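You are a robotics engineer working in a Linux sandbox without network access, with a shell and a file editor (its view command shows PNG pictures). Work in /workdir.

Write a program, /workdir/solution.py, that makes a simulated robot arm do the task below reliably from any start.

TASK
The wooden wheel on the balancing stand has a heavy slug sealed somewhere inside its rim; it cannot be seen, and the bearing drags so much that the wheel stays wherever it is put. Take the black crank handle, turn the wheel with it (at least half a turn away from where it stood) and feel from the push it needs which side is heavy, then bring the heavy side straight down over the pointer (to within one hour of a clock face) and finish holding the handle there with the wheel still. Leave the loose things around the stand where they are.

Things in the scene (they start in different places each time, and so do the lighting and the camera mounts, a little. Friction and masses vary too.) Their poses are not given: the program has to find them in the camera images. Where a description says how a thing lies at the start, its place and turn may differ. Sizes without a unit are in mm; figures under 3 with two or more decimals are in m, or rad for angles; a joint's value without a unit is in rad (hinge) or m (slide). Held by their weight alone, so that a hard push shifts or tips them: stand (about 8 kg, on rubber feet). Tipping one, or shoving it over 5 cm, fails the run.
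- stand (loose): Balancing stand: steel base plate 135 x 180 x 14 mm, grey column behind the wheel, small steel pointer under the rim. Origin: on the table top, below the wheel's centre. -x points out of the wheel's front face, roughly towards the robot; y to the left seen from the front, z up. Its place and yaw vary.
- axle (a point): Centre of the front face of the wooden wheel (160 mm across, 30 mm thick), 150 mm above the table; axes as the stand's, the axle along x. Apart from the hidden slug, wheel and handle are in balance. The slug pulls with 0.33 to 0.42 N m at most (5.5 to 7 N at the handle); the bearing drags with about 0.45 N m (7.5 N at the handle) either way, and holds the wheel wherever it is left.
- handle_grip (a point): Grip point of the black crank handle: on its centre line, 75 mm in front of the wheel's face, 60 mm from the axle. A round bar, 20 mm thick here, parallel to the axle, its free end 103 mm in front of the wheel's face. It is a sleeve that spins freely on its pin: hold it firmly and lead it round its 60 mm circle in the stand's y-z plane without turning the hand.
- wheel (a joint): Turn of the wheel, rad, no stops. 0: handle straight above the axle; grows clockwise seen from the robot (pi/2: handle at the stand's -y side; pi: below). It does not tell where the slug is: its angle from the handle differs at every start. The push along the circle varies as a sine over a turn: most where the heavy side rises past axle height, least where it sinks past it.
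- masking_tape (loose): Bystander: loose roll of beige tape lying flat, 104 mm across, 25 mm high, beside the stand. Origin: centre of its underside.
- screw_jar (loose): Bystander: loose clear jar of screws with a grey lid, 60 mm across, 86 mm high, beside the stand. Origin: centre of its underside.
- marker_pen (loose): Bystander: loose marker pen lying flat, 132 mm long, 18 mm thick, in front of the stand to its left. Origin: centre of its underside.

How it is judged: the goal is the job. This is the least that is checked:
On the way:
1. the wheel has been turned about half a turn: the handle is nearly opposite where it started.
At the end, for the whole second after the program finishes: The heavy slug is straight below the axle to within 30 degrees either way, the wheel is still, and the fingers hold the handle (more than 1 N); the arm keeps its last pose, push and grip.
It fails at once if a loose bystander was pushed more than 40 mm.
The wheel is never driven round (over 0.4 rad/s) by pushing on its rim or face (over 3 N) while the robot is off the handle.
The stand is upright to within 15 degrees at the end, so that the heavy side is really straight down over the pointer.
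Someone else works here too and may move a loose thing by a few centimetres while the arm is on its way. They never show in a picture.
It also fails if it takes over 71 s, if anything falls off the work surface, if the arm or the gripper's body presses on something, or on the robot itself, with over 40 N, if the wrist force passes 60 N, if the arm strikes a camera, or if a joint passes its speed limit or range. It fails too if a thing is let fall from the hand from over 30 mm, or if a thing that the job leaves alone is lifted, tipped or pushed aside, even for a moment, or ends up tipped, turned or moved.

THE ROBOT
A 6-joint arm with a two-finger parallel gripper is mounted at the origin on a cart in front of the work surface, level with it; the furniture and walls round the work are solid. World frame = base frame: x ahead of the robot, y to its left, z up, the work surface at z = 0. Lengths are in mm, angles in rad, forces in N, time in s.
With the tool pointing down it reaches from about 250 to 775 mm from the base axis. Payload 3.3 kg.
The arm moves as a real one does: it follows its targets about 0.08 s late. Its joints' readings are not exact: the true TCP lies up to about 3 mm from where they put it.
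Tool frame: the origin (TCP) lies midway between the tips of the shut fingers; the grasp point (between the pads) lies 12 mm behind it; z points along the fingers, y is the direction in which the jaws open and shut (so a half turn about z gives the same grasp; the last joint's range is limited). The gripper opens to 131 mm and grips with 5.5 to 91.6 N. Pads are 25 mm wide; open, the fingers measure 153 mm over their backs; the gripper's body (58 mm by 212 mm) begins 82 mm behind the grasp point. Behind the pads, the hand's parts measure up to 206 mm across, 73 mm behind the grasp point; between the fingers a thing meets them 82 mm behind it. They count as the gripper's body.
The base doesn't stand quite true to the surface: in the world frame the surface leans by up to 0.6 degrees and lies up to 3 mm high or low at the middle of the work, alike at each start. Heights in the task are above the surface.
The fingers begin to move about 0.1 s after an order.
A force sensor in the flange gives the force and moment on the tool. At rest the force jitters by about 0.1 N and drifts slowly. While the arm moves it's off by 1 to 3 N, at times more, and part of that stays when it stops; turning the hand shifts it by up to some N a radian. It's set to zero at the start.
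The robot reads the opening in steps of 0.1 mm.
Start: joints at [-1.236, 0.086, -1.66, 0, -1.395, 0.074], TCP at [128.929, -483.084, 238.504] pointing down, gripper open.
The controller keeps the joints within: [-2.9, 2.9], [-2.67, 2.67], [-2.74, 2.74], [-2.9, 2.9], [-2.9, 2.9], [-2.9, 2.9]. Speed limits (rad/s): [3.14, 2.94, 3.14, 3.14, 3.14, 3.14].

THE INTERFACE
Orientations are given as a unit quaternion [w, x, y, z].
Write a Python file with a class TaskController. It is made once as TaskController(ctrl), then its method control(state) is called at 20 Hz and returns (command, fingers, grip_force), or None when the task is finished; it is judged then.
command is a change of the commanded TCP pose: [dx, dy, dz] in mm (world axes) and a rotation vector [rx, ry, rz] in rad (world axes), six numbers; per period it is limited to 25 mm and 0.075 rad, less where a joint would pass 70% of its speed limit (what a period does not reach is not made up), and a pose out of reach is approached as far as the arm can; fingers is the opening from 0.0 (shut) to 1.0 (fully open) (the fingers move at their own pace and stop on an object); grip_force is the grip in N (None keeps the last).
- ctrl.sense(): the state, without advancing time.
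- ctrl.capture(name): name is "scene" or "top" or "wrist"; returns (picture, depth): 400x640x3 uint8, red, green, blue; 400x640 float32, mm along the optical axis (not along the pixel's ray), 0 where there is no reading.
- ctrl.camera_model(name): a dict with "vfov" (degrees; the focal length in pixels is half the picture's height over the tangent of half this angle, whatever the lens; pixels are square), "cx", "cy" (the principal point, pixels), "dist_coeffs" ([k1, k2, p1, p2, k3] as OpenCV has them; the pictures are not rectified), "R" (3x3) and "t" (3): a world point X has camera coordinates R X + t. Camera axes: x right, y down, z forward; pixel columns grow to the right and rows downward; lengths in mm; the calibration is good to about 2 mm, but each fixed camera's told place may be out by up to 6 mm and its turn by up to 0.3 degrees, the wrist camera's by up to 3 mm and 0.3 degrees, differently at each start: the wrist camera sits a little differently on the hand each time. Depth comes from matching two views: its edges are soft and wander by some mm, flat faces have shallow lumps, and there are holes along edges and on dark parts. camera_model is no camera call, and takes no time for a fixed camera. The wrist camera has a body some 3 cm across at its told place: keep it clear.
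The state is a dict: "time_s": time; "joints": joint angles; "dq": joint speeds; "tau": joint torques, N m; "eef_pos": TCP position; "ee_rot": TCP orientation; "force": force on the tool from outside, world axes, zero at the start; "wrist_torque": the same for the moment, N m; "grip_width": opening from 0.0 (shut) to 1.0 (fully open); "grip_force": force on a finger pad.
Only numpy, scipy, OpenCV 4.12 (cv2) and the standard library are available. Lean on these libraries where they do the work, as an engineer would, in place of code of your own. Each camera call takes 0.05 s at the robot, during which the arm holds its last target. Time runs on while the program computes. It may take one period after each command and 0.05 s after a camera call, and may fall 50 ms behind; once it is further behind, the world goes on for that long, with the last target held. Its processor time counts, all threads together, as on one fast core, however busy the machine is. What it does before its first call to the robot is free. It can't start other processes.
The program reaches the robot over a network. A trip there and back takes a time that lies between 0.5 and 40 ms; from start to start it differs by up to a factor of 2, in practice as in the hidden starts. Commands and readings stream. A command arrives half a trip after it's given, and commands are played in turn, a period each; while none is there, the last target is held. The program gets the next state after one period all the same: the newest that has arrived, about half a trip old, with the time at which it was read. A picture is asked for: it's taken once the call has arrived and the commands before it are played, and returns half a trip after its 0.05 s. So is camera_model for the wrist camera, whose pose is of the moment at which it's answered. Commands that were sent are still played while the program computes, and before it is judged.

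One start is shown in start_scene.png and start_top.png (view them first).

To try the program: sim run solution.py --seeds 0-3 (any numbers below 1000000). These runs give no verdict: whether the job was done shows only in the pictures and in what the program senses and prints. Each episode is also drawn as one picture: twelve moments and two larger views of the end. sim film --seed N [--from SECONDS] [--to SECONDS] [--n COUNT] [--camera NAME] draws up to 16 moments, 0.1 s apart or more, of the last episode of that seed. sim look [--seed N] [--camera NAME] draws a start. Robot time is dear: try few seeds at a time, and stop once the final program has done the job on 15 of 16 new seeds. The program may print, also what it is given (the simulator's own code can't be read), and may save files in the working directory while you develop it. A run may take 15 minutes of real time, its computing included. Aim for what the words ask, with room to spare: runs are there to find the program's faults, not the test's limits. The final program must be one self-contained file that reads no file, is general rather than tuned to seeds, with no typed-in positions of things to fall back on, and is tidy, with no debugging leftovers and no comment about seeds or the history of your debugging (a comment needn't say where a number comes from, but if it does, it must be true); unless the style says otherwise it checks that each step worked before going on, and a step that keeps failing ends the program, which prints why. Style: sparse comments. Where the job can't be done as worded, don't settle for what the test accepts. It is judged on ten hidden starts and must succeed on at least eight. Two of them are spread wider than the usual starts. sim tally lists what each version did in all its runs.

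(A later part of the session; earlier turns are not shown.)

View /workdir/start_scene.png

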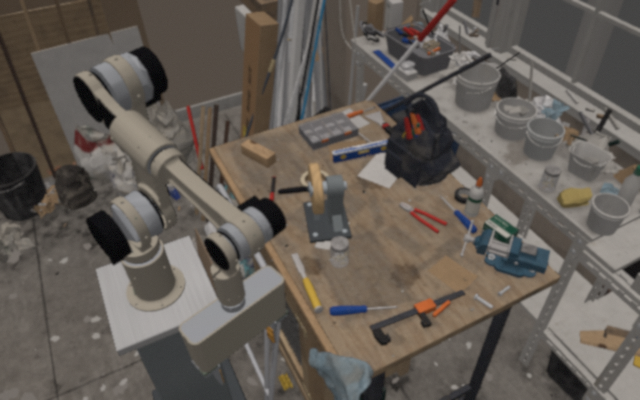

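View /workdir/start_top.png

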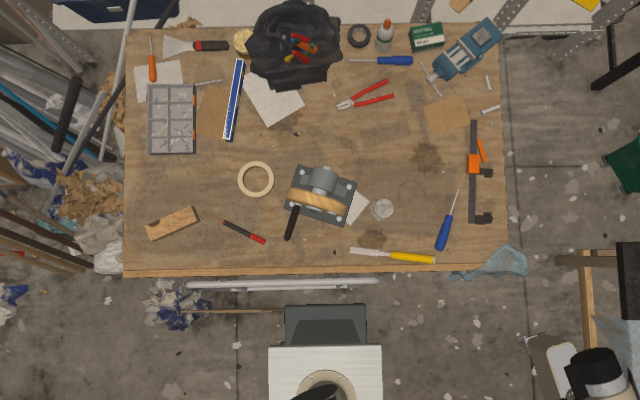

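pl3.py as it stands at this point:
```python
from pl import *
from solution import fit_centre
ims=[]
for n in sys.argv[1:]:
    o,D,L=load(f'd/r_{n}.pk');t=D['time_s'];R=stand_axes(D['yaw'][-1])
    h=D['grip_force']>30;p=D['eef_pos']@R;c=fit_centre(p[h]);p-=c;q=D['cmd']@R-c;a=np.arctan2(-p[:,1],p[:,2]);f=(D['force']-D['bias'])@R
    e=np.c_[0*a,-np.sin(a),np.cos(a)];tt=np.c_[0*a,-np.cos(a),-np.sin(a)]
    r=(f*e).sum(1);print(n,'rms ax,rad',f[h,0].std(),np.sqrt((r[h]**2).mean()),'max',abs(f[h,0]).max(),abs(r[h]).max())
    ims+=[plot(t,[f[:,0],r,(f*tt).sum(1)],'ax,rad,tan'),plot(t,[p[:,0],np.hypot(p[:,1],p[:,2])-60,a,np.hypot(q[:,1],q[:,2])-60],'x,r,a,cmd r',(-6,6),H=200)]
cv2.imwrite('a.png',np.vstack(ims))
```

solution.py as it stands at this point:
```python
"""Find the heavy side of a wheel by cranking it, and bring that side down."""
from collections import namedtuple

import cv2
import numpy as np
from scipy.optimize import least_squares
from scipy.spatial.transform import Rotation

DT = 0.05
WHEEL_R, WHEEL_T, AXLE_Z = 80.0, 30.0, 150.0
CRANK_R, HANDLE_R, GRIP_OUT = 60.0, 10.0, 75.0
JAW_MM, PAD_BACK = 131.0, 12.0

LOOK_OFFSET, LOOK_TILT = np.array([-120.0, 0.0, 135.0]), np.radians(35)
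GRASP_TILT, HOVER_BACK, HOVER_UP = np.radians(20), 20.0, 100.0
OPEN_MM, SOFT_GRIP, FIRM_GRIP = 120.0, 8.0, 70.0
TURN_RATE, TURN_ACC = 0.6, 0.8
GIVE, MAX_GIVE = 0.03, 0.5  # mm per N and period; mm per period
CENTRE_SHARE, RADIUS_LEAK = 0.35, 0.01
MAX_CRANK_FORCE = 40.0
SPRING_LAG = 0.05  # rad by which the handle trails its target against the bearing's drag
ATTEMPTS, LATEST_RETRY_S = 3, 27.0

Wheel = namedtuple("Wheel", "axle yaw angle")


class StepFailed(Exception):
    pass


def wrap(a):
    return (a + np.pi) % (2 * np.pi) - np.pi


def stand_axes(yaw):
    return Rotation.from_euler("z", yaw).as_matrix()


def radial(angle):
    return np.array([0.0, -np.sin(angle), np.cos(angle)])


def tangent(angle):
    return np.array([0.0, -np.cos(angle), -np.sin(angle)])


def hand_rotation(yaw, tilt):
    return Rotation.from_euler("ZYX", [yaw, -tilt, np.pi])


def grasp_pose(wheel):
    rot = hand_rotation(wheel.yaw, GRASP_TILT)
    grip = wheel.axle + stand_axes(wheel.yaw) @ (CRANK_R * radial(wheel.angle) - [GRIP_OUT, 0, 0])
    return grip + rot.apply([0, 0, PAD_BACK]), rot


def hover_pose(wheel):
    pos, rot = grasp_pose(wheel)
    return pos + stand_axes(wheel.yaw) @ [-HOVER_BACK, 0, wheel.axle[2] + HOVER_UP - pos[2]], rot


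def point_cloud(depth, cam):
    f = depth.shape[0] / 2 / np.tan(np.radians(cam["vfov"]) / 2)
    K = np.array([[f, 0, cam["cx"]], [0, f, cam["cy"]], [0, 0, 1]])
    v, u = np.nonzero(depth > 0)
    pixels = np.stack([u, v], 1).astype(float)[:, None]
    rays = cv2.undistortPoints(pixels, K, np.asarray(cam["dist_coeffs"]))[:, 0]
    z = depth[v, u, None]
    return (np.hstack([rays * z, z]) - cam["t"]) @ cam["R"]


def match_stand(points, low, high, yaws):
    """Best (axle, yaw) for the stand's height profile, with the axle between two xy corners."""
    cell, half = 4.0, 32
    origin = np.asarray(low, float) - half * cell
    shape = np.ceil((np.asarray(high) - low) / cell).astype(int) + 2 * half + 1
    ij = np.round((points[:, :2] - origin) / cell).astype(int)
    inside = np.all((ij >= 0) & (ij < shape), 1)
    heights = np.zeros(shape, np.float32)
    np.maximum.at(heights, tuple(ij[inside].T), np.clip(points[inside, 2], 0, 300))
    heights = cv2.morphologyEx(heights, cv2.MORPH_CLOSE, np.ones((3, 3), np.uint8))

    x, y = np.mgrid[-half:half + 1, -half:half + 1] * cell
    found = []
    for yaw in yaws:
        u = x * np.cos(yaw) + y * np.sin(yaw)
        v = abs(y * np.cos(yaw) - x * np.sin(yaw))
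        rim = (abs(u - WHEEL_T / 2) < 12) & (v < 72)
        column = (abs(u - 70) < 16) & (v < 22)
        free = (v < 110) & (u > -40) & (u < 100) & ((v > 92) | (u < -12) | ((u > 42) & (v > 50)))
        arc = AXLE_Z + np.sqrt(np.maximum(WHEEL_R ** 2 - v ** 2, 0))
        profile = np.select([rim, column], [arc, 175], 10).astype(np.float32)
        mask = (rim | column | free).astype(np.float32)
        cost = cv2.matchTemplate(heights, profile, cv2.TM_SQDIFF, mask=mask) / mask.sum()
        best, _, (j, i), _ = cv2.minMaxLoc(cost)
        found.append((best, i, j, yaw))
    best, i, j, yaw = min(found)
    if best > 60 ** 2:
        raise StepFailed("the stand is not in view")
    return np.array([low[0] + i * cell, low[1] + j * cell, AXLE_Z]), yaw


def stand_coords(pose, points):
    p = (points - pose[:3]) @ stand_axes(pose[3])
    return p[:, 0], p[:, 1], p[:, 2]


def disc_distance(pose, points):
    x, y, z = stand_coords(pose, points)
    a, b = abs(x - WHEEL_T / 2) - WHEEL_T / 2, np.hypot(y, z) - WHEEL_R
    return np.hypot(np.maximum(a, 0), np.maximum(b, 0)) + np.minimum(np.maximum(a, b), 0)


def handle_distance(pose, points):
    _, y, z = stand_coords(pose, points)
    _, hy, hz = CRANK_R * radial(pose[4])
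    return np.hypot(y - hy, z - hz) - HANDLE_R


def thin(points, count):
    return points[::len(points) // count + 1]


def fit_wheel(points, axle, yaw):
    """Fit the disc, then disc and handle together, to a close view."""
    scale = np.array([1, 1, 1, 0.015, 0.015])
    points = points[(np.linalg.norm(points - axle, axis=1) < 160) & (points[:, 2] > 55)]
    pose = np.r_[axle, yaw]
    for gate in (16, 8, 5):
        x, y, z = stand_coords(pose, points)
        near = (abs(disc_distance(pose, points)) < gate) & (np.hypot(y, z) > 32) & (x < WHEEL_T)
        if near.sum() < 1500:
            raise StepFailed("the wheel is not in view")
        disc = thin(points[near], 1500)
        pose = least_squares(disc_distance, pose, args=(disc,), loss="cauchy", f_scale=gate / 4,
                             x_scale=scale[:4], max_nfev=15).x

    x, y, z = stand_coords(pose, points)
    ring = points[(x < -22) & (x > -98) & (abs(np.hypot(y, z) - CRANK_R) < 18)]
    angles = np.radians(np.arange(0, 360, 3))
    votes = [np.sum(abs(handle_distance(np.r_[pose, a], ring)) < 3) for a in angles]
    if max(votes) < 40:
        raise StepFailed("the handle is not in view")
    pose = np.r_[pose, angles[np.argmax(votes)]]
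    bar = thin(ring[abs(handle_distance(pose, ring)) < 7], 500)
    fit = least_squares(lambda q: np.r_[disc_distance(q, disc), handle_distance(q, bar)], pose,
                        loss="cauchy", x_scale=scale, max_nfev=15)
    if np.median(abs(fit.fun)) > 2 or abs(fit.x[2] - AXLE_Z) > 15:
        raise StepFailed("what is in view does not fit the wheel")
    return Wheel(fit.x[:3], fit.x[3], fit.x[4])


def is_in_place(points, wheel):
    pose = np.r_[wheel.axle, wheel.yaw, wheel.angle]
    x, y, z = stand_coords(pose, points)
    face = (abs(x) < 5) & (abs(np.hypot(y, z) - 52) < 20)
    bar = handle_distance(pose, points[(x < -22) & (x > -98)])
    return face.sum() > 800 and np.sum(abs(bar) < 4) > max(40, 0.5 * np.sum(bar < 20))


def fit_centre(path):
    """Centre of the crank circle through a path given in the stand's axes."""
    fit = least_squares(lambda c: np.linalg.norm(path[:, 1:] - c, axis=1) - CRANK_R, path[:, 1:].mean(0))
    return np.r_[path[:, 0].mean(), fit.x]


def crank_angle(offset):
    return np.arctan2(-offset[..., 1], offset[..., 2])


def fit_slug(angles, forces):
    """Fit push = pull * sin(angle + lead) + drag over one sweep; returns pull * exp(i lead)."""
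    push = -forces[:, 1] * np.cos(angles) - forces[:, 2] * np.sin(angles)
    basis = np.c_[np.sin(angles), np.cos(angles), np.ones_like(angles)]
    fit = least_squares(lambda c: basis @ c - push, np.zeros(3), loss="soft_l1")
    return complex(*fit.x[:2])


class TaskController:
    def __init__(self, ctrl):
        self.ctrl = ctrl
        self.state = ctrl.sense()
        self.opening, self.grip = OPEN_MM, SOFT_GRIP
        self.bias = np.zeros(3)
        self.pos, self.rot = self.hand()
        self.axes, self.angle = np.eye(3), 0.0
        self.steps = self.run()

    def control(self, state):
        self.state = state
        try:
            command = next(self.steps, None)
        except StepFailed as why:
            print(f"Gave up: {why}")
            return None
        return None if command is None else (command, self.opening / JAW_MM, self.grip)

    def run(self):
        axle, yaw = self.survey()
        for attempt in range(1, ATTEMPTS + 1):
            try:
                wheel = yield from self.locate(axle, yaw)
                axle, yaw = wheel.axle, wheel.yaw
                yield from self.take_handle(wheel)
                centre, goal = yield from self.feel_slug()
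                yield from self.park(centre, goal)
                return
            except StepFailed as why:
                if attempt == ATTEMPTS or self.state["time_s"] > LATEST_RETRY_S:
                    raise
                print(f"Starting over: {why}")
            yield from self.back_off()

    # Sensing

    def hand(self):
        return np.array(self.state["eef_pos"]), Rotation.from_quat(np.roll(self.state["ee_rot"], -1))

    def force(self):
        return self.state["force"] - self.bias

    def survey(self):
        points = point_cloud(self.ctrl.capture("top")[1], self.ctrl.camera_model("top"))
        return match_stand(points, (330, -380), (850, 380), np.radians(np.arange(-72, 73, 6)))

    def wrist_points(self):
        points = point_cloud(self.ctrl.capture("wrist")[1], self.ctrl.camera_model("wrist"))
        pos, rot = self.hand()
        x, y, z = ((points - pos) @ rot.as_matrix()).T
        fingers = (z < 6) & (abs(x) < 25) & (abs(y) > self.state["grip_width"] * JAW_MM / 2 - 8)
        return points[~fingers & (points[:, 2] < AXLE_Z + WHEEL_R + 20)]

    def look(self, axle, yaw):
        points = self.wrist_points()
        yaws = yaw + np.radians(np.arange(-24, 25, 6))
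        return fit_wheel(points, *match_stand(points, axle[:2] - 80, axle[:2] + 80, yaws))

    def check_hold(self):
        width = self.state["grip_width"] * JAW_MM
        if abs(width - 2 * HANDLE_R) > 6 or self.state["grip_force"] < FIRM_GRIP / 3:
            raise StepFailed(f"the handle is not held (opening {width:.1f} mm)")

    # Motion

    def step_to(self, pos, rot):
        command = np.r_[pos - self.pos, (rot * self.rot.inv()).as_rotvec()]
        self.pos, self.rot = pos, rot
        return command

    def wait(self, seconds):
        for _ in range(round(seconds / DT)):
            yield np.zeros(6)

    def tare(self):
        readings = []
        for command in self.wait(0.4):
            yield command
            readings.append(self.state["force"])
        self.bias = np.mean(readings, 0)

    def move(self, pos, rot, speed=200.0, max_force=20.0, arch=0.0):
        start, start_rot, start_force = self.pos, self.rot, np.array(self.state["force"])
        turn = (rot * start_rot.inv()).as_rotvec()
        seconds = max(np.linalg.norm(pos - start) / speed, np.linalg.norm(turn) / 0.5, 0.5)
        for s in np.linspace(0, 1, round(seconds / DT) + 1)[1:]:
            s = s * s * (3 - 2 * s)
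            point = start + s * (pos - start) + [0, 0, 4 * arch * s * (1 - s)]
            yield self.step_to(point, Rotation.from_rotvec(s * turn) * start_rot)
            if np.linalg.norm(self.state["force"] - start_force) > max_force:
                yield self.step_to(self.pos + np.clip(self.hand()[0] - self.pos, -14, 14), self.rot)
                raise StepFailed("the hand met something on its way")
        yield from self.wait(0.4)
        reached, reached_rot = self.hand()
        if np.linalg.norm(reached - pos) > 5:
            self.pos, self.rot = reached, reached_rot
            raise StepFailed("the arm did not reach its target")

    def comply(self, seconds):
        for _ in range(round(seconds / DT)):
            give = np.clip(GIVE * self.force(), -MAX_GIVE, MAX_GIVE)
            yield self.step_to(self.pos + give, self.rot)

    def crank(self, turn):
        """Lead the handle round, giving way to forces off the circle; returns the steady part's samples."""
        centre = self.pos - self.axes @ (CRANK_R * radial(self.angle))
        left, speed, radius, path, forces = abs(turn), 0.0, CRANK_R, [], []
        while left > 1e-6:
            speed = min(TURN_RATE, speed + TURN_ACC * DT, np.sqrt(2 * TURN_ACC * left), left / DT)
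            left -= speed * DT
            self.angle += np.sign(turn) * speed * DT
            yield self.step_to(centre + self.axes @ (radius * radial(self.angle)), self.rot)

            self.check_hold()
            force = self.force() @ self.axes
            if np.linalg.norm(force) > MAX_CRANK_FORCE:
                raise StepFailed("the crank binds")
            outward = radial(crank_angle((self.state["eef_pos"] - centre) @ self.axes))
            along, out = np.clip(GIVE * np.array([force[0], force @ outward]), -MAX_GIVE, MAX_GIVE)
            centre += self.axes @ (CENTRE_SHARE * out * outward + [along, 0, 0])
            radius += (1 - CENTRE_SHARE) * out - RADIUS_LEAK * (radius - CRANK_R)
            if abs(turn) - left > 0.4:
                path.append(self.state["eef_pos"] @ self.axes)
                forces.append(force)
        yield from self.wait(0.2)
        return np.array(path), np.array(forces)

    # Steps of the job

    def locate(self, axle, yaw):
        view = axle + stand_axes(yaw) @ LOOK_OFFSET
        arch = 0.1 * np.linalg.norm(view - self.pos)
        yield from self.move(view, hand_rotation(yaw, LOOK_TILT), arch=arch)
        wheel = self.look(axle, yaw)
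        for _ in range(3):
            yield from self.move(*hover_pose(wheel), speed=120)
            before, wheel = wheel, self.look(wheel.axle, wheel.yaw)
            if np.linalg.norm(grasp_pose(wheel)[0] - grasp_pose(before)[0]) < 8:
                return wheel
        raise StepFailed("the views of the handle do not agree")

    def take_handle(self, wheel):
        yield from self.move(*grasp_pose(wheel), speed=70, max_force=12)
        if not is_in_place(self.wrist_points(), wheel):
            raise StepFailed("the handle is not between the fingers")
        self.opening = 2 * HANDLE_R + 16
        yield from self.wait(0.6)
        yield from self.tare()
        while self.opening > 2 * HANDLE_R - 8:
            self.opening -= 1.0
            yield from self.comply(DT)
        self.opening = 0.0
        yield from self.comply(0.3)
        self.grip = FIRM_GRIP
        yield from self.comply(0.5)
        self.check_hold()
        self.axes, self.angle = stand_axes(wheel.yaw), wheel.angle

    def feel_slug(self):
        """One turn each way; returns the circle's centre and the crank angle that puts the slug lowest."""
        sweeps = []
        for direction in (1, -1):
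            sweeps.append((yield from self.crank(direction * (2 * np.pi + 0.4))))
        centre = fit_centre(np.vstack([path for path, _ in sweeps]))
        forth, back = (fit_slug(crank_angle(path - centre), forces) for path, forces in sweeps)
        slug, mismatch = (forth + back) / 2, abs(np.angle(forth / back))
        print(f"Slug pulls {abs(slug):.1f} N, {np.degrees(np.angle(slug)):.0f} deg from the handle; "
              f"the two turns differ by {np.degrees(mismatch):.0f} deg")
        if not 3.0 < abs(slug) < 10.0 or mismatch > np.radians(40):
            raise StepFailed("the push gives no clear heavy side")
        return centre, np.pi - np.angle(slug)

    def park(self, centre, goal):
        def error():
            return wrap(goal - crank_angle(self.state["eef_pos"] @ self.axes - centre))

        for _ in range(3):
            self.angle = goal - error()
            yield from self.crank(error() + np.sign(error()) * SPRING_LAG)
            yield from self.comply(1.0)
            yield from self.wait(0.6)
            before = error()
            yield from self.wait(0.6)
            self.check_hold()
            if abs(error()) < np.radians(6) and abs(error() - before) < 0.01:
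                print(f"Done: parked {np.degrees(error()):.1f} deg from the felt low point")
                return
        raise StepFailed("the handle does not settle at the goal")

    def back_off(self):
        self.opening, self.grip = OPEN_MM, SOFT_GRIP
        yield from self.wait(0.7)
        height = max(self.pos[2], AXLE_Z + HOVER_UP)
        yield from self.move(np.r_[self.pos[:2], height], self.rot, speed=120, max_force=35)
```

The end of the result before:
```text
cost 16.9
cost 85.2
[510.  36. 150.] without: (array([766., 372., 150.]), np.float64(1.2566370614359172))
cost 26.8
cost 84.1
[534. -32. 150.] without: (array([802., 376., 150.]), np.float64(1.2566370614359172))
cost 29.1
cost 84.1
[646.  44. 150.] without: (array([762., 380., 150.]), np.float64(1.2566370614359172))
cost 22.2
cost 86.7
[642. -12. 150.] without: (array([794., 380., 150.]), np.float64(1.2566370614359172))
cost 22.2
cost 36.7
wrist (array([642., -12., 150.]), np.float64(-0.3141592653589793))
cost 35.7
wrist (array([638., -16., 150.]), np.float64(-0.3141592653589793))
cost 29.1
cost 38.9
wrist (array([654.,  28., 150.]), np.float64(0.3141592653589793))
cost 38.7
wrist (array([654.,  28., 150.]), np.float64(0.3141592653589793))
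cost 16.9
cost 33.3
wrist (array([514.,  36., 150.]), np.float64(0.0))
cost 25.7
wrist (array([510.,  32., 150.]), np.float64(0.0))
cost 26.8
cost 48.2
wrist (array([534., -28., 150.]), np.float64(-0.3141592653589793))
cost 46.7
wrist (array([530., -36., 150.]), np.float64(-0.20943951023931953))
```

```bash
cd /workdir; sed -i 's/best > 60 \*\* 2/best > MAX_PROFILE_RMS ** 2/; s/^LOOK_OFFSET, LOOK_TILT/MAX_PROFILE_RMS = 70.0\n&/' solution.py
cat solution.py dev.py > try.py; cat >> try.py <<'E'
_T=TaskController
class TaskController(_T):
    n=0
    def survey(s):
        a,y=super().survey();return a+[35,-35,0],y+.15
    def take_handle(s,w):
        s.n+=1
        if s.n==1: w=w._replace(axle=w.axle+stand_axes(w.yaw)@[10,25,0])
        yield from super().take_handle(w)
E
sim run try.py --seeds 3 | tee out.txt; python3 pl3.py $(grep -oP 'r_\K....(?=.pk)' out.txt); sim run solution.py --seeds 100-105
```

View /workdir/a.png

```text
seed 3: ran (54.39 s, 0.55 s of it while the program computed)
  peaks (forces smoothed over 0.04 s; joint_speed as a share of its limit): {'wrist_N': 23.2, 'joint_speed': 0.5}
  printed:
    d/r_a421.pk
    look [545.   1. 150.] [507.1  39.4 148.4] 0.052 3.778
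    look [507.  39. 148.] [506.8  38.2 148. ] 0.051 3.772
    inplace 2760 0 3801
    Starting over: the handle is not between the fingers
    look [507.  38. 148.] [506.7  38.2 147.1] 0.049 3.78
    look [507.  38. 147.] [506.1  38.4 146.8] 0.052 3.772
    inplace 30065 5488 5673
    Slug pulls 5.8 N, 156 deg from the handle; the two turns differ by 0 deg
    Done: parked -3.2 deg from the felt low point
    t 50.4667
    bias drift [-0.03062451  0.07151036 -0.16296331]
seed 3 drawn, picture: /workdir/pics/film_13_3.png
1 run
a421 rms ax,rad 3.9618937302629043 5.1579464193566595 max 16.155234400596704 22.663645767630044
seed 100: ran (43.82 s, 0.28 s of it while the program computed)
  peaks (forces smoothed over 0.04 s; joint_speed as a share of its limit): {'wrist_N': 16.62, 'joint_speed': 0.3}
  printed:
    Slug pulls 6.5 N, -142 deg from the handle; the two turns differ by 1 deg
    Done: parked -5.1 deg from the felt low point
seed 101: ran (40.38 s, 0.29 s of it while the program computed)
  peaks (forces smoothed over 0.04 s; joint_speed as a share of its limit): {'wrist_N': 20.18, 'joint_speed': 0.25}
  printed:
    Slug pulls 7.0 N, -29 deg from the handle; the two turns differ by 1 deg
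    Done: parked 2.1 deg from the felt low point
seed 102: ran (39.88 s, 0.27 s of it while the program computed)
  peaks (forces smoothed over 0.04 s; joint_speed as a share of its limit): {'wrist_N': 22.95, 'joint_speed': 0.28}
  printed:
    Slug pulls 6.5 N, 166 deg from the handle; the two turns differ by 1 deg
    Done: parked 2.2 deg from the felt low point
seed 103: ran (39.71 s, 0.34 s of it while the program computed)
  peaks (forces smoothed over 0.04 s; joint_speed as a share of its limit): {'wrist_N': 21.12, 'joint_speed': 0.28}
  printed:
    Slug pulls 6.1 N, 36 deg from the handle; the two turns differ by 1 deg
    Done: parked 1.7 deg from the felt low point
seed 104: ran (39.88 s, 0.32 s of it while the program computed)
  peaks (forces smoothed over 0.04 s; joint_speed as a share of its limit): {'wrist_N': 16.95, 'joint_speed': 0.33}
  printed:
    Slug pulls 6.5 N, -84 deg from the handle; the two turns differ by 1 deg
    Done: parked 0.4 deg from the felt low point
seed 105: ran (45.35 s, 0.28 s of it while the program computed)
  peaks (forces smoothed over 0.04 s; joint_speed as a share of its limit): {'wrist_N': 21.15, 'joint_speed': 0.34}
  printed:
    Slug pulls 6.8 N, 73 deg from the handle; the two turns differ by 0 deg
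    Done: parked 3.2 deg from the felt low point
seed 100 drawn, picture: /workdir/pics/film_19_100.png
seed 101 drawn, picture: /workdir/pics/film_19_101.png
seed 102 drawn, picture: /workdir/pics/film_19_102.png
seed 103 drawn, picture: /workdir/pics/film_19_103.png
seed 104 drawn, picture: /workdir/pics/film_19_104.png
seed 105 drawn, picture: /workdir/pics/film_19_105.png
6 run
```

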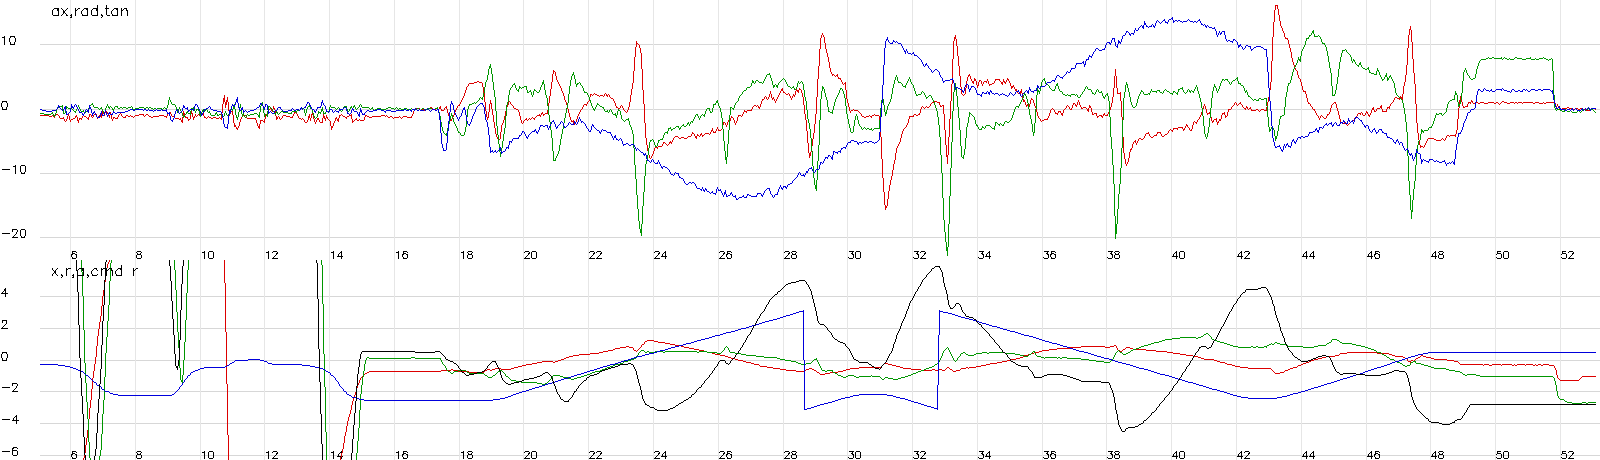

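```bash
cd /workdir; sim run solution.py --seeds 106-115; sim tally; cat solution.py; python3 - <<'E'
import cv2,glob,numpy as np
t=[]
for s in range(100,116):
    im=cv2.imread(sorted(glob.glob(f'pics/film_*_{s}.png'))[-1]);t.append(cv2.resize(im[675:],(600,225),interpolation=cv2.INTER_AREA))
t+=[t[0]*0]*2
cv2.imwrite('b.png',np.vstack([np.hstack(t[i:i+3]) for i in range(0,18,3)]))
E
```

View /workdir/b.png

View /workdir/pics/film_19_105.png

```text
seed 106: ran (40.34 s, 0.29 s of it while the program computed)
  peaks (forces smoothed over 0.04 s; joint_speed as a share of its limit): {'wrist_N': 18.23, 'joint_speed': 0.28}
  printed:
    Slug pulls 6.2 N, 50 deg from the handle; the two turns differ by 2 deg
    Done: parked 0.9 deg from the felt low point
seed 107: ran (42.22 s, 0.27 s of it while the program computed)
  peaks (forces smoothed over 0.04 s; joint_speed as a share of its limit): {'wrist_N': 24.81, 'joint_speed': 0.35}
  printed:
    Slug pulls 6.4 N, 29 deg from the handle; the two turns differ by 1 deg
    Done: parked -3.4 deg from the felt low point
seed 108: ran (42.04 s, 0.28 s of it while the program computed)
  peaks (forces smoothed over 0.04 s; joint_speed as a share of its limit): {'wrist_N': 17.04, 'joint_speed': 0.37}
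  printed:
    Slug pulls 6.7 N, 26 deg from the handle; the two turns differ by 0 deg
    Done: parked 2.0 deg from the felt low point
seed 109: ran (40.08 s, 0.28 s of it while the program computed)
  peaks (forces smoothed over 0.04 s; joint_speed as a share of its limit): {'wrist_N': 17.32, 'joint_speed': 0.44}
  printed:
    Slug pulls 5.5 N, 71 deg from the handle; the two turns differ by 2 deg
    Done: parked 5.3 deg from the felt low point
seed 110: ran (40.17 s, 0.35 s of it while the program computed)
  peaks (forces smoothed over 0.04 s; joint_speed as a share of its limit): {'wrist_N': 16.92, 'joint_speed': 0.42}
  printed:
    Slug pulls 5.6 N, -41 deg from the handle; the two turns differ by 1 deg
    Done: parked 0.5 deg from the felt low point
seed 111: ran (43.03 s, 0.31 s of it while the program computed)
  peaks (forces smoothed over 0.04 s; joint_speed as a share of its limit): {'wrist_N': 18.72, 'joint_speed': 0.27}
  printed:
    Slug pulls 6.4 N, 38 deg from the handle; the two turns differ by 1 deg
    Done: parked -0.6 deg from the felt low point
seed 112: ran (43.67 s, 0.34 s of it while the program computed)
  peaks (forces smoothed over 0.04 s; joint_speed as a share of its limit): {'wrist_N': 20.2, 'joint_speed': 0.34}
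  printed:
    Slug pulls 6.5 N, 179 deg from the handle; the two turns differ by 1 deg
    Done: parked -4.6 deg from the felt low point
seed 113: ran (42.68 s, 0.27 s of it while the program computed)
  peaks (forces smoothed over 0.04 s; joint_speed as a share of its limit): {'wrist_N': 17.98, 'joint_speed': 0.26}
  printed:
    Slug pulls 6.3 N, -0 deg from the handle; the two turns differ by 1 deg
    Done: parked -1.5 deg from the felt low point
seed 114: ran (40.79 s, 0.28 s of it while the program computed)
  peaks (forces smoothed over 0.04 s; joint_speed as a share of its limit): {'wrist_N': 18.98, 'joint_speed': 0.3}
  printed:
    Slug pulls 6.2 N, -127 deg from the handle; the two turns differ by 1 deg
    Done: parked 0.9 deg from the felt low point
seed 115: ran (40.78 s, 0.33 s of it while the program computed)
  peaks (forces smoothed over 0.04 s; joint_speed as a share of its limit): {'wrist_N': 18.44, 'joint_speed': 0.35}
  printed:
    Slug pulls 6.7 N, 39 deg from the handle; the two turns differ by 1 deg
    Done: parked 0.9 deg from the felt low point
seed 106 drawn, picture: /workdir/pics/film_29_106.png
seed 107 drawn, picture: /workdir/pics/film_29_107.png
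seed 108 drawn, picture: /workdir/pics/film_29_108.png
seed 109 drawn, picture: /workdir/pics/film_29_109.png
seed 110 drawn, picture: /workdir/pics/film_29_110.png
seed 111 drawn, picture: /workdir/pics/film_29_111.png
seed 112 drawn, picture: /workdir/pics/film_29_112.png
seed 113 drawn, picture: /workdir/pics/film_29_113.png
seed 114 drawn, picture: /workdir/pics/film_29_114.png
seed 115 drawn, picture: /workdir/pics/film_29_115.png
10 run
version 1, probe.py: 4 runs, on seeds 0-3; peak wrist force 0 N, highest fall 0 mm, largest shift of a thing to be left alone 0 mm
version 2, probe2.py: 2 runs, on seeds 0-1; peak wrist force 1 N, highest fall 0 mm, largest shift of a thing to be left alone 0 mm
version 3, try.py: 1 runs, on seeds 2; peak wrist force 19 N, highest fall 0 mm, largest shift of a thing to be left alone 0 mm
version 4, try.py: 3 runs, on seeds 0-1,3; peak wrist force 23 N, highest fall 0 mm, largest shift of a thing to be left alone 0 mm
version 5, try.py: 2 runs, on seeds 0,3; peak wrist force 22 N, highest fall 0 mm, largest shift of a thing to be left alone 0 mm
version 6, try.py: 1 runs, on seeds 3; peak wrist force 23 N, highest fall 0 mm, largest shift of a thing to be left alone 0 mm
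version 7, solution.py as it stands: 16 runs, on seeds 100-115; peak wrist force 25 N, highest fall 0 mm, largest shift of a thing to be left alone 0 mm
"""Find the heavy side of a wheel by cranking it, and bring that side down."""
from collections import namedtuple

import cv2
import numpy as np
from scipy.optimize import least_squares
from scipy.spatial.transform import Rotation

DT = 0.05
WHEEL_R, WHEEL_T, AXLE_Z = 80.0, 30.0, 150.0
CRANK_R, HANDLE_R, GRIP_OUT = 60.0, 10.0, 75.0
JAW_MM, PAD_BACK = 131.0, 12.0

MAX_PROFILE_RMS = 70.0
LOOK_OFFSET, LOOK_TILT = np.array([-120.0, 0.0, 135.0]), np.radians(35)
GRASP_TILT, HOVER_BACK, HOVER_UP = np.radians(20), 20.0, 100.0
OPEN_MM, SOFT_GRIP, FIRM_GRIP = 120.0, 8.0, 70.0
TURN_RATE, TURN_ACC = 0.6, 0.8
GIVE, MAX_GIVE = 0.03, 0.5  # mm per N and period; mm per period
CENTRE_SHARE, RADIUS_LEAK = 0.35, 0.01
MAX_CRANK_FORCE = 40.0
SPRING_LAG = 0.05  # rad by which the handle trails its target against the bearing's drag
ATTEMPTS, LATEST_RETRY_S = 3, 27.0

Wheel = namedtuple("Wheel", "axle yaw angle")


class StepFailed(Exception):
    pass


def wrap(a):
    return (a + np.pi) % (2 * np.pi) - np.pi


def stand_axes(yaw):
    return Rotation.from_euler("z", yaw).as_matrix()


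def radial(angle):
    return np.array([0.0, -np.sin(angle), np.cos(angle)])


def tangent(angle):
    return np.array([0.0, -np.cos(angle), -np.sin(angle)])


def hand_rotation(yaw, tilt):
    return Rotation.from_euler("ZYX", [yaw, -tilt, np.pi])


def grasp_pose(wheel):
    rot = hand_rotation(wheel.yaw, GRASP_TILT)
    grip = wheel.axle + stand_axes(wheel.yaw) @ (CRANK_R * radial(wheel.angle) - [GRIP_OUT, 0, 0])
    return grip + rot.apply([0, 0, PAD_BACK]), rot


def hover_pose(wheel):
    pos, rot = grasp_pose(wheel)
    return pos + stand_axes(wheel.yaw) @ [-HOVER_BACK, 0, wheel.axle[2] + HOVER_UP - pos[2]], rot


def point_cloud(depth, cam):
    f = depth.shape[0] / 2 / np.tan(np.radians(cam["vfov"]) / 2)
    K = np.array([[f, 0, cam["cx"]], [0, f, cam["cy"]], [0, 0, 1]])
    v, u = np.nonzero(depth > 0)
    pixels = np.stack([u, v], 1).astype(float)[:, None]
    rays = cv2.undistortPoints(pixels, K, np.asarray(cam["dist_coeffs"]))[:, 0]
    z = depth[v, u, None]
    return (np.hstack([rays * z, z]) - cam["t"]) @ cam["R"]


def match_stand(points, low, high, yaws):
    """Best (axle, yaw) for the stand's height profile, with the axle between two xy corners."""
    cell, half = 4.0, 32
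    origin = np.asarray(low, float) - half * cell
    shape = np.ceil((np.asarray(high) - low) / cell).astype(int) + 2 * half + 1
    ij = np.round((points[:, :2] - origin) / cell).astype(int)
    inside = np.all((ij >= 0) & (ij < shape), 1)
    heights = np.zeros(shape, np.float32)
    np.maximum.at(heights, tuple(ij[inside].T), np.clip(points[inside, 2], 0, 300))
    heights = cv2.morphologyEx(heights, cv2.MORPH_CLOSE, np.ones((3, 3), np.uint8))

    x, y = np.mgrid[-half:half + 1, -half:half + 1] * cell
    found = []
    for yaw in yaws:
        u = x * np.cos(yaw) + y * np.sin(yaw)
        v = abs(y * np.cos(yaw) - x * np.sin(yaw))
        rim = (abs(u - WHEEL_T / 2) < 12) & (v < 72)
        column = (abs(u - 70) < 16) & (v < 22)
        free = (v < 110) & (u > -40) & (u < 100) & ((v > 92) | (u < -12) | ((u > 42) & (v > 50)))
        arc = AXLE_Z + np.sqrt(np.maximum(WHEEL_R ** 2 - v ** 2, 0))
        profile = np.select([rim, column], [arc, 175], 10).astype(np.float32)
        mask = (rim | column | free).astype(np.float32)
        cost = cv2.matchTemplate(heights, profile, cv2.TM_SQDIFF, mask=mask) / mask.sum()
        best, _, (j, i), _ = cv2.minMaxLoc(cost)
        found.append((best, i, j, yaw))
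    best, i, j, yaw = min(found)
    if best > MAX_PROFILE_RMS ** 2:
        raise StepFailed("the stand is not in view")
    return np.array([low[0] + i * cell, low[1] + j * cell, AXLE_Z]), yaw


def stand_coords(pose, points):
    p = (points - pose[:3]) @ stand_axes(pose[3])
    return p[:, 0], p[:, 1], p[:, 2]


def disc_distance(pose, points):
    x, y, z = stand_coords(pose, points)
    a, b = abs(x - WHEEL_T / 2) - WHEEL_T / 2, np.hypot(y, z) - WHEEL_R
    return np.hypot(np.maximum(a, 0), np.maximum(b, 0)) + np.minimum(np.maximum(a, b), 0)


def handle_distance(pose, points):
    _, y, z = stand_coords(pose, points)
    _, hy, hz = CRANK_R * radial(pose[4])
    return np.hypot(y - hy, z - hz) - HANDLE_R


def thin(points, count):
    return points[::len(points) // count + 1]


def fit_wheel(points, axle, yaw):
    """Fit the disc, then disc and handle together, to a close view."""
    scale = np.array([1, 1, 1, 0.015, 0.015])
    points = points[(np.linalg.norm(points - axle, axis=1) < 160) & (points[:, 2] > 55)]
    pose = np.r_[axle, yaw]
    for gate in (16, 8, 5):
        x, y, z = stand_coords(pose, points)
        near = (abs(disc_distance(pose, points)) < gate) & (np.hypot(y, z) > 32) & (x < WHEEL_T)
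        if near.sum() < 1500:
            raise StepFailed("the wheel is not in view")
        disc = thin(points[near], 1500)
        pose = least_squares(disc_distance, pose, args=(disc,), loss="cauchy", f_scale=gate / 4,
                             x_scale=scale[:4], max_nfev=15).x

    x, y, z = stand_coords(pose, points)
    ring = points[(x < -22) & (x > -98) & (abs(np.hypot(y, z) - CRANK_R) < 18)]
    angles = np.radians(np.arange(0, 360, 3))
    votes = [np.sum(abs(handle_distance(np.r_[pose, a], ring)) < 3) for a in angles]
    if max(votes) < 40:
        raise StepFailed("the handle is not in view")
    pose = np.r_[pose, angles[np.argmax(votes)]]
    bar = thin(ring[abs(handle_distance(pose, ring)) < 7], 500)
    fit = least_squares(lambda q: np.r_[disc_distance(q, disc), handle_distance(q, bar)], pose,
                        loss="cauchy", x_scale=scale, max_nfev=15)
    if np.median(abs(fit.fun)) > 2 or abs(fit.x[2] - AXLE_Z) > 15:
        raise StepFailed("what is in view does not fit the wheel")
    return Wheel(fit.x[:3], fit.x[3], fit.x[4])


def is_in_place(points, wheel):
    pose = np.r_[wheel.axle, wheel.yaw, wheel.angle]
    x, y, z = stand_coords(pose, points)
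    face = (abs(x) < 5) & (abs(np.hypot(y, z) - 52) < 20)
    bar = handle_distance(pose, points[(x < -22) & (x > -98)])
    return face.sum() > 800 and np.sum(abs(bar) < 4) > max(40, 0.5 * np.sum(bar < 20))


def fit_centre(path):
    """Centre of the crank circle through a path given in the stand's axes."""
    fit = least_squares(lambda c: np.linalg.norm(path[:, 1:] - c, axis=1) - CRANK_R, path[:, 1:].mean(0))
    return np.r_[path[:, 0].mean(), fit.x]


def crank_angle(offset):
    return np.arctan2(-offset[..., 1], offset[..., 2])


def fit_slug(angles, forces):
    """Fit push = pull * sin(angle + lead) + drag over one sweep; returns pull * exp(i lead)."""
    push = -forces[:, 1] * np.cos(angles) - forces[:, 2] * np.sin(angles)
    basis = np.c_[np.sin(angles), np.cos(angles), np.ones_like(angles)]
    fit = least_squares(lambda c: basis @ c - push, np.zeros(3), loss="soft_l1")
    return complex(*fit.x[:2])


class TaskController:
    def __init__(self, ctrl):
        self.ctrl = ctrl
        self.state = ctrl.sense()
        self.opening, self.grip = OPEN_MM, SOFT_GRIP
        self.bias = np.zeros(3)
        self.pos, self.rot = self.hand()
        self.axes, self.angle = np.eye(3), 0.0
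        self.steps = self.run()

    def control(self, state):
        self.state = state
        try:
            command = next(self.steps, None)
        except StepFailed as why:
            print(f"Gave up: {why}")
            return None
        return None if command is None else (command, self.opening / JAW_MM, self.grip)

    def run(self):
        axle, yaw = self.survey()
        for attempt in range(1, ATTEMPTS + 1):
            try:
                wheel = yield from self.locate(axle, yaw)
                axle, yaw = wheel.axle, wheel.yaw
                yield from self.take_handle(wheel)
                centre, goal = yield from self.feel_slug()
                yield from self.park(centre, goal)
                return
            except StepFailed as why:
                if attempt == ATTEMPTS or self.state["time_s"] > LATEST_RETRY_S:
                    raise
                print(f"Starting over: {why}")
            yield from self.back_off()

    # Sensing

    def hand(self):
        return np.array(self.state["eef_pos"]), Rotation.from_quat(np.roll(self.state["ee_rot"], -1))

    def force(self):
        return self.state["force"] - self.bias

    def survey(self):
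        points = point_cloud(self.ctrl.capture("top")[1], self.ctrl.camera_model("top"))
        return match_stand(points, (330, -380), (850, 380), np.radians(np.arange(-72, 73, 6)))

    def wrist_points(self):
        points = point_cloud(self.ctrl.capture("wrist")[1], self.ctrl.camera_model("wrist"))
        pos, rot = self.hand()
        x, y, z = ((points - pos) @ rot.as_matrix()).T
        fingers = (z < 6) & (abs(x) < 25) & (abs(y) > self.state["grip_width"] * JAW_MM / 2 - 8)
        return points[~fingers & (points[:, 2] < AXLE_Z + WHEEL_R + 20)]

    def look(self, axle, yaw):
        points = self.wrist_points()
        yaws = yaw + np.radians(np.arange(-24, 25, 6))
        return fit_wheel(points, *match_stand(points, axle[:2] - 80, axle[:2] + 80, yaws))

    def check_hold(self):
        width = self.state["grip_width"] * JAW_MM
        if abs(width - 2 * HANDLE_R) > 6 or self.state["grip_force"] < FIRM_GRIP / 3:
            raise StepFailed(f"the handle is not held (opening {width:.1f} mm)")

    # Motion

    def step_to(self, pos, rot):
        command = np.r_[pos - self.pos, (rot * self.rot.inv()).as_rotvec()]
        self.pos, self.rot = pos, rot
        return command

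    def wait(self, seconds):
        for _ in range(round(seconds / DT)):
            yield np.zeros(6)

    def tare(self):
        readings = []
        for command in self.wait(0.4):
            yield command
            readings.append(self.state["force"])
        self.bias = np.mean(readings, 0)

    def move(self, pos, rot, speed=200.0, max_force=20.0, arch=0.0):
        start, start_rot, start_force = self.pos, self.rot, np.array(self.state["force"])
        turn = (rot * start_rot.inv()).as_rotvec()
        seconds = max(np.linalg.norm(pos - start) / speed, np.linalg.norm(turn) / 0.5, 0.5)
        for s in np.linspace(0, 1, round(seconds / DT) + 1)[1:]:
            s = s * s * (3 - 2 * s)
            point = start + s * (pos - start) + [0, 0, 4 * arch * s * (1 - s)]
            yield self.step_to(point, Rotation.from_rotvec(s * turn) * start_rot)
            if np.linalg.norm(self.state["force"] - start_force) > max_force:
                yield self.step_to(self.pos + np.clip(self.hand()[0] - self.pos, -14, 14), self.rot)
                raise StepFailed("the hand met something on its way")
        yield from self.wait(0.4)
        reached, reached_rot = self.hand()
        if np.linalg.norm(reached - pos) > 5:
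            self.pos, self.rot = reached, reached_rot
            raise StepFailed("the arm did not reach its target")

    def comply(self, seconds):
        for _ in range(round(seconds / DT)):
            give = np.clip(GIVE * self.force(), -MAX_GIVE, MAX_GIVE)
            yield self.step_to(self.pos + give, self.rot)

    def crank(self, turn):
        """Lead the handle round, giving way to forces off the circle; returns the steady part's samples."""
        centre = self.pos - self.axes @ (CRANK_R * radial(self.angle))
        left, speed, radius, path, forces = abs(turn), 0.0, CRANK_R, [], []
        while left > 1e-6:
            speed = min(TURN_RATE, speed + TURN_ACC * DT, np.sqrt(2 * TURN_ACC * left), left / DT)
            left -= speed * DT
            self.angle += np.sign(turn) * speed * DT
            yield self.step_to(centre + self.axes @ (radius * radial(self.angle)), self.rot)

            self.check_hold()
            force = self.force() @ self.axes
            if np.linalg.norm(force) > MAX_CRANK_FORCE:
                raise StepFailed("the crank binds")
            outward = radial(crank_angle((self.state["eef_pos"] - centre) @ self.axes))
            along, out = np.clip(GIVE * np.array([force[0], force @ outward]), -MAX_GIVE, MAX_GIVE)
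            centre += self.axes @ (CENTRE_SHARE * out * outward + [along, 0, 0])
            radius += (1 - CENTRE_SHARE) * out - RADIUS_LEAK * (radius - CRANK_R)
            if abs(turn) - left > 0.4:
                path.append(self.state["eef_pos"] @ self.axes)
                forces.append(force)
        yield from self.wait(0.2)
        return np.array(path), np.array(forces)

    # Steps of the job

    def locate(self, axle, yaw):
        view = axle + stand_axes(yaw) @ LOOK_OFFSET
        arch = 0.1 * np.linalg.norm(view - self.pos)
        yield from self.move(view, hand_rotation(yaw, LOOK_TILT), arch=arch)
        wheel = self.look(axle, yaw)
        for _ in range(3):
            yield from self.move(*hover_pose(wheel), speed=120)
            before, wheel = wheel, self.look(wheel.axle, wheel.yaw)
            if np.linalg.norm(grasp_pose(wheel)[0] - grasp_pose(before)[0]) < 8:
                return wheel
        raise StepFailed("the views of the handle do not agree")

    def take_handle(self, wheel):
        yield from self.move(*grasp_pose(wheel), speed=70, max_force=12)
        if not is_in_place(self.wrist_points(), wheel):
            raise StepFailed("the handle is not between the fingers")
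        self.opening = 2 * HANDLE_R + 16
        yield from self.wait(0.6)
        yield from self.tare()
        while self.opening > 2 * HANDLE_R - 8:
            self.opening -= 1.0
            yield from self.comply(DT)
        self.opening = 0.0
        yield from self.comply(0.3)
        self.grip = FIRM_GRIP
        yield from self.comply(0.5)
        self.check_hold()
        self.axes, self.angle = stand_axes(wheel.yaw), wheel.angle

    def feel_slug(self):
        """One turn each way; returns the circle's centre and the crank angle that puts the slug lowest."""
        sweeps = []
        for direction in (1, -1):
            sweeps.append((yield from self.crank(direction * (2 * np.pi + 0.4))))
        centre = fit_centre(np.vstack([path for path, _ in sweeps]))
        forth, back = (fit_slug(crank_angle(path - centre), forces) for path, forces in sweeps)
        slug, mismatch = (forth + back) / 2, abs(np.angle(forth / back))
        print(f"Slug pulls {abs(slug):.1f} N, {np.degrees(np.angle(slug)):.0f} deg from the handle; "
              f"the two turns differ by {np.degrees(mismatch):.0f} deg")
        if not 3.0 < abs(slug) < 10.0 or mismatch > np.radians(40):
            raise StepFailed("the push gives no clear heavy side")
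        return centre, np.pi - np.angle(slug)

    def park(self, centre, goal):
        def error():
            return wrap(goal - crank_angle(self.state["eef_pos"] @ self.axes - centre))

        for _ in range(3):
            self.angle = goal - error()
            yield from self.crank(error() + np.sign(error()) * SPRING_LAG)
            yield from self.comply(1.0)
            yield from self.wait(0.6)
            before = error()
            yield from self.wait(0.6)
            self.check_hold()
            if abs(error()) < np.radians(6) and abs(error() - before) < 0.01:
                print(f"Done: parked {np.degrees(error()):.1f} deg from the felt low point")
                return
        raise StepFailed("the handle does not settle at the goal")

    def back_off(self):
        self.opening, self.grip = OPEN_MM, SOFT_GRIP
        yield from self.wait(0.7)
        height = max(self.pos[2], AXLE_Z + HOVER_UP)
        yield from self.move(np.r_[self.pos[:2], height], self.rot, speed=120, max_force=35)
```

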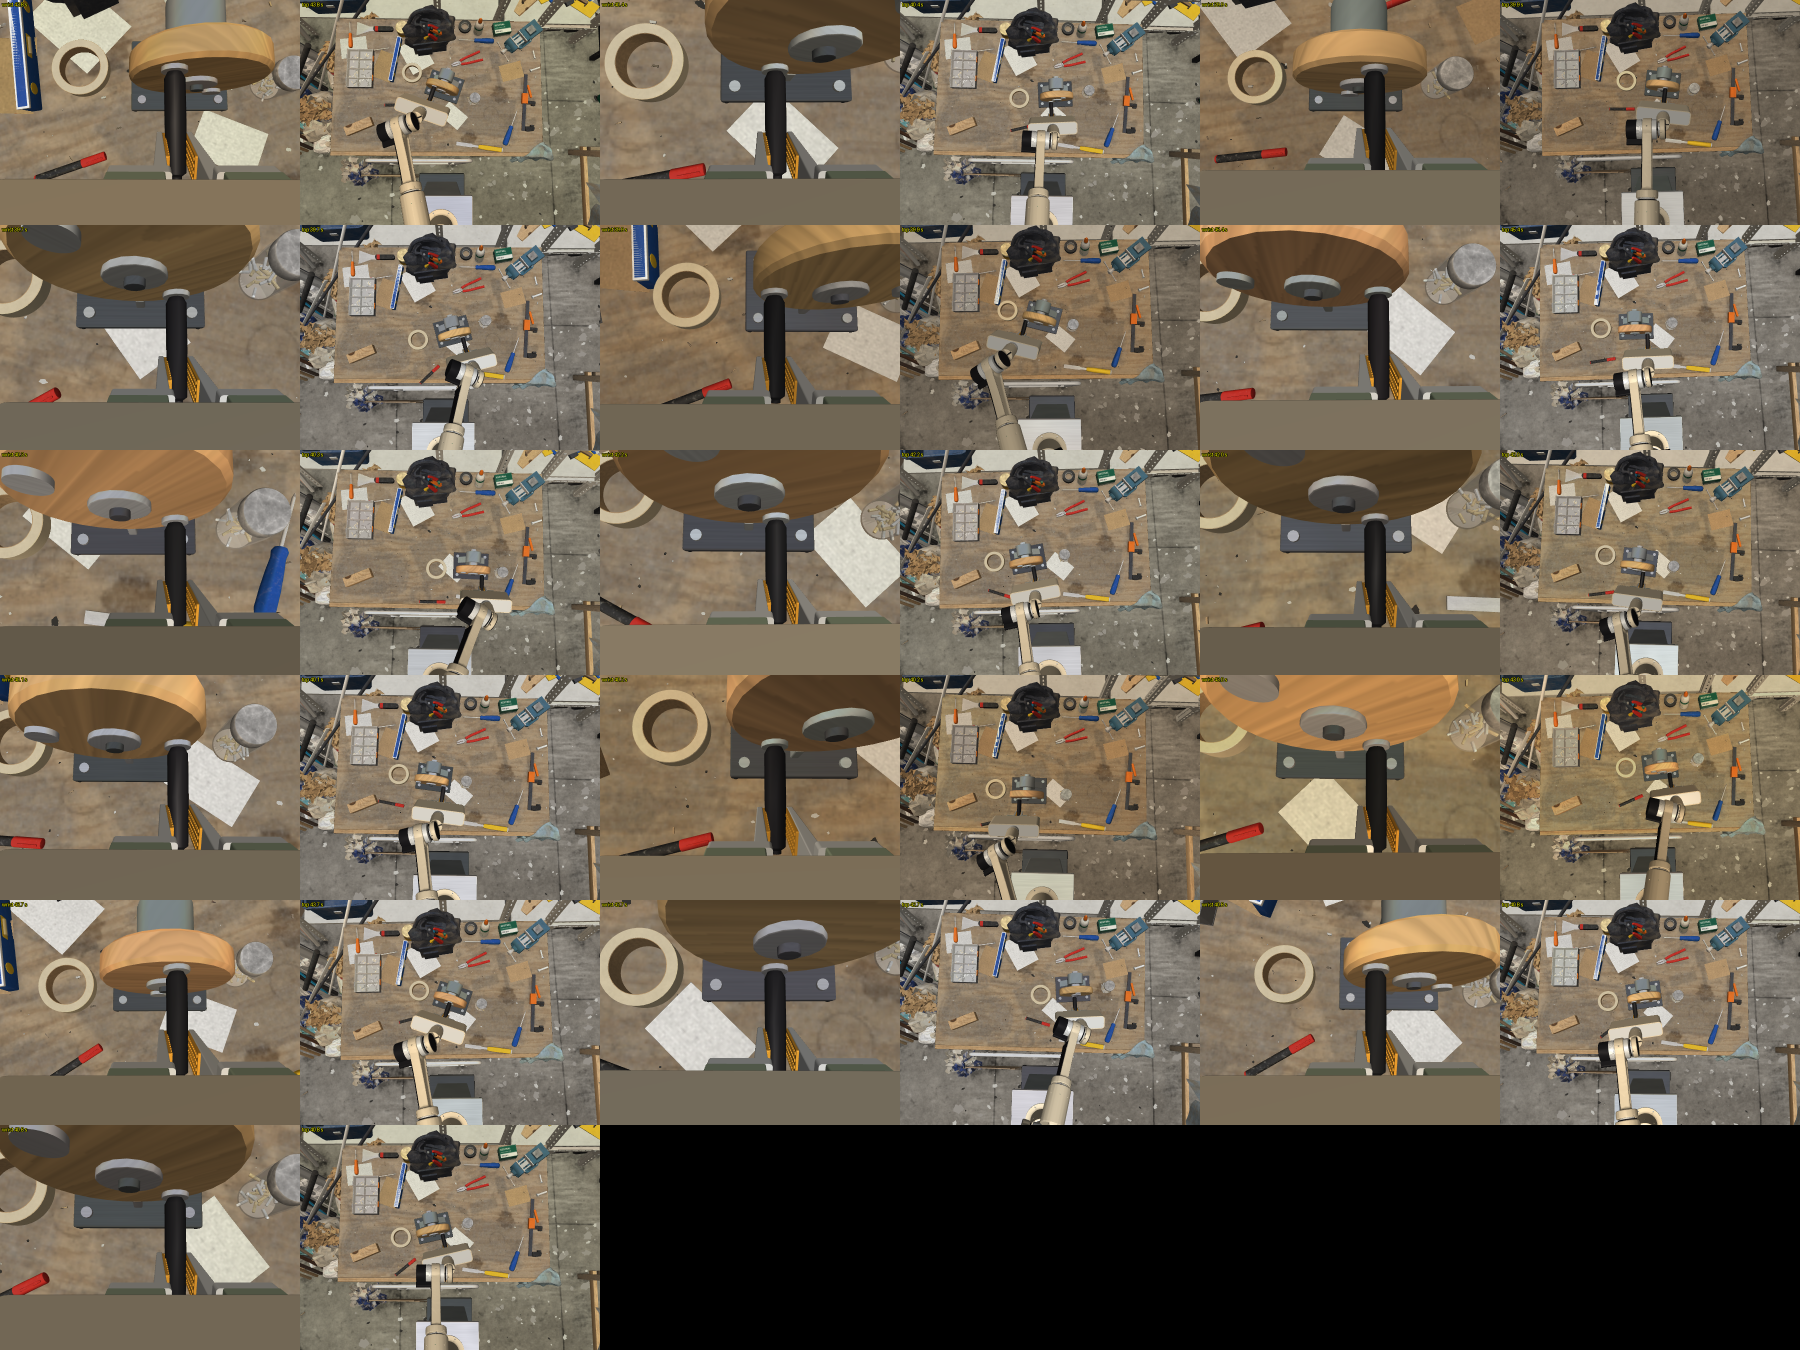

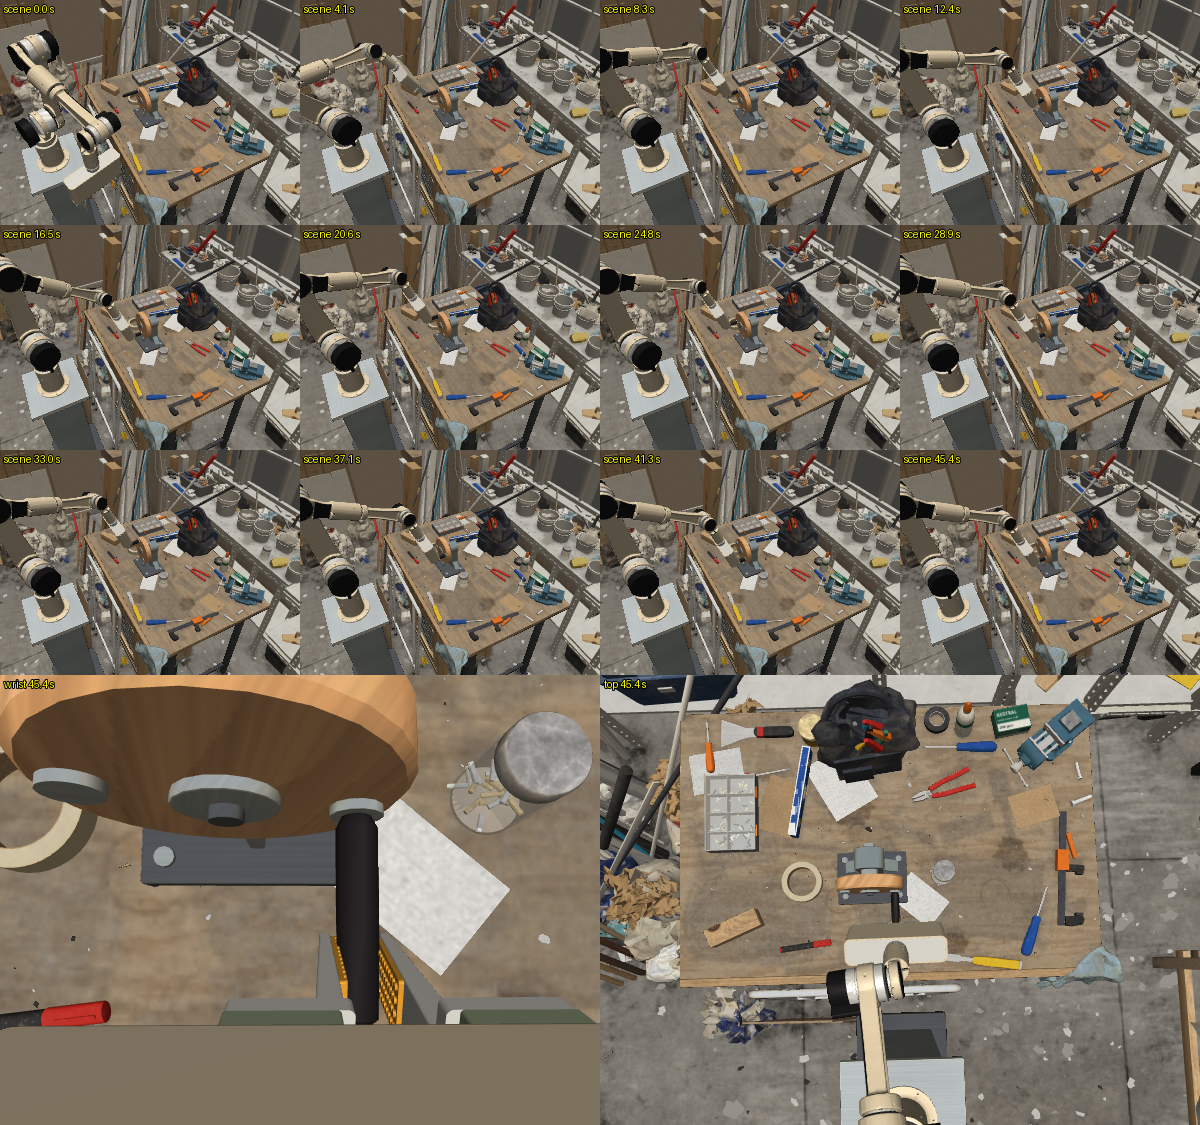

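```bash
cd /workdir; cp solution.py /tmp/tested.py; python3 - <<'E'
s=open('solution.py').read()
a=s.index('def tangent');b=s.index('def hand_rotation')
s=s[:a]+s[b:];assert 'tangent' not in s
open('solution.py','w').write(s)
E
diff /tmp/tested.py solution.py; python3 -c "import solution; print('ok')"; rm -rf d __pycache__ try.py tmp.py vis.py ctl.py dev.py probe*.py coarse.py v.py v2.py t1.py pl*.py ik.py out.txt a.png b.png c0.png c1.png; ls
```

```text
44,47d43
< def tangent(angle):
<     return np.array([0.0, -np.cos(angle), -np.sin(angle)])
< 
< 
ok
pics
solution.py
start_scene.png
start_top.png
```

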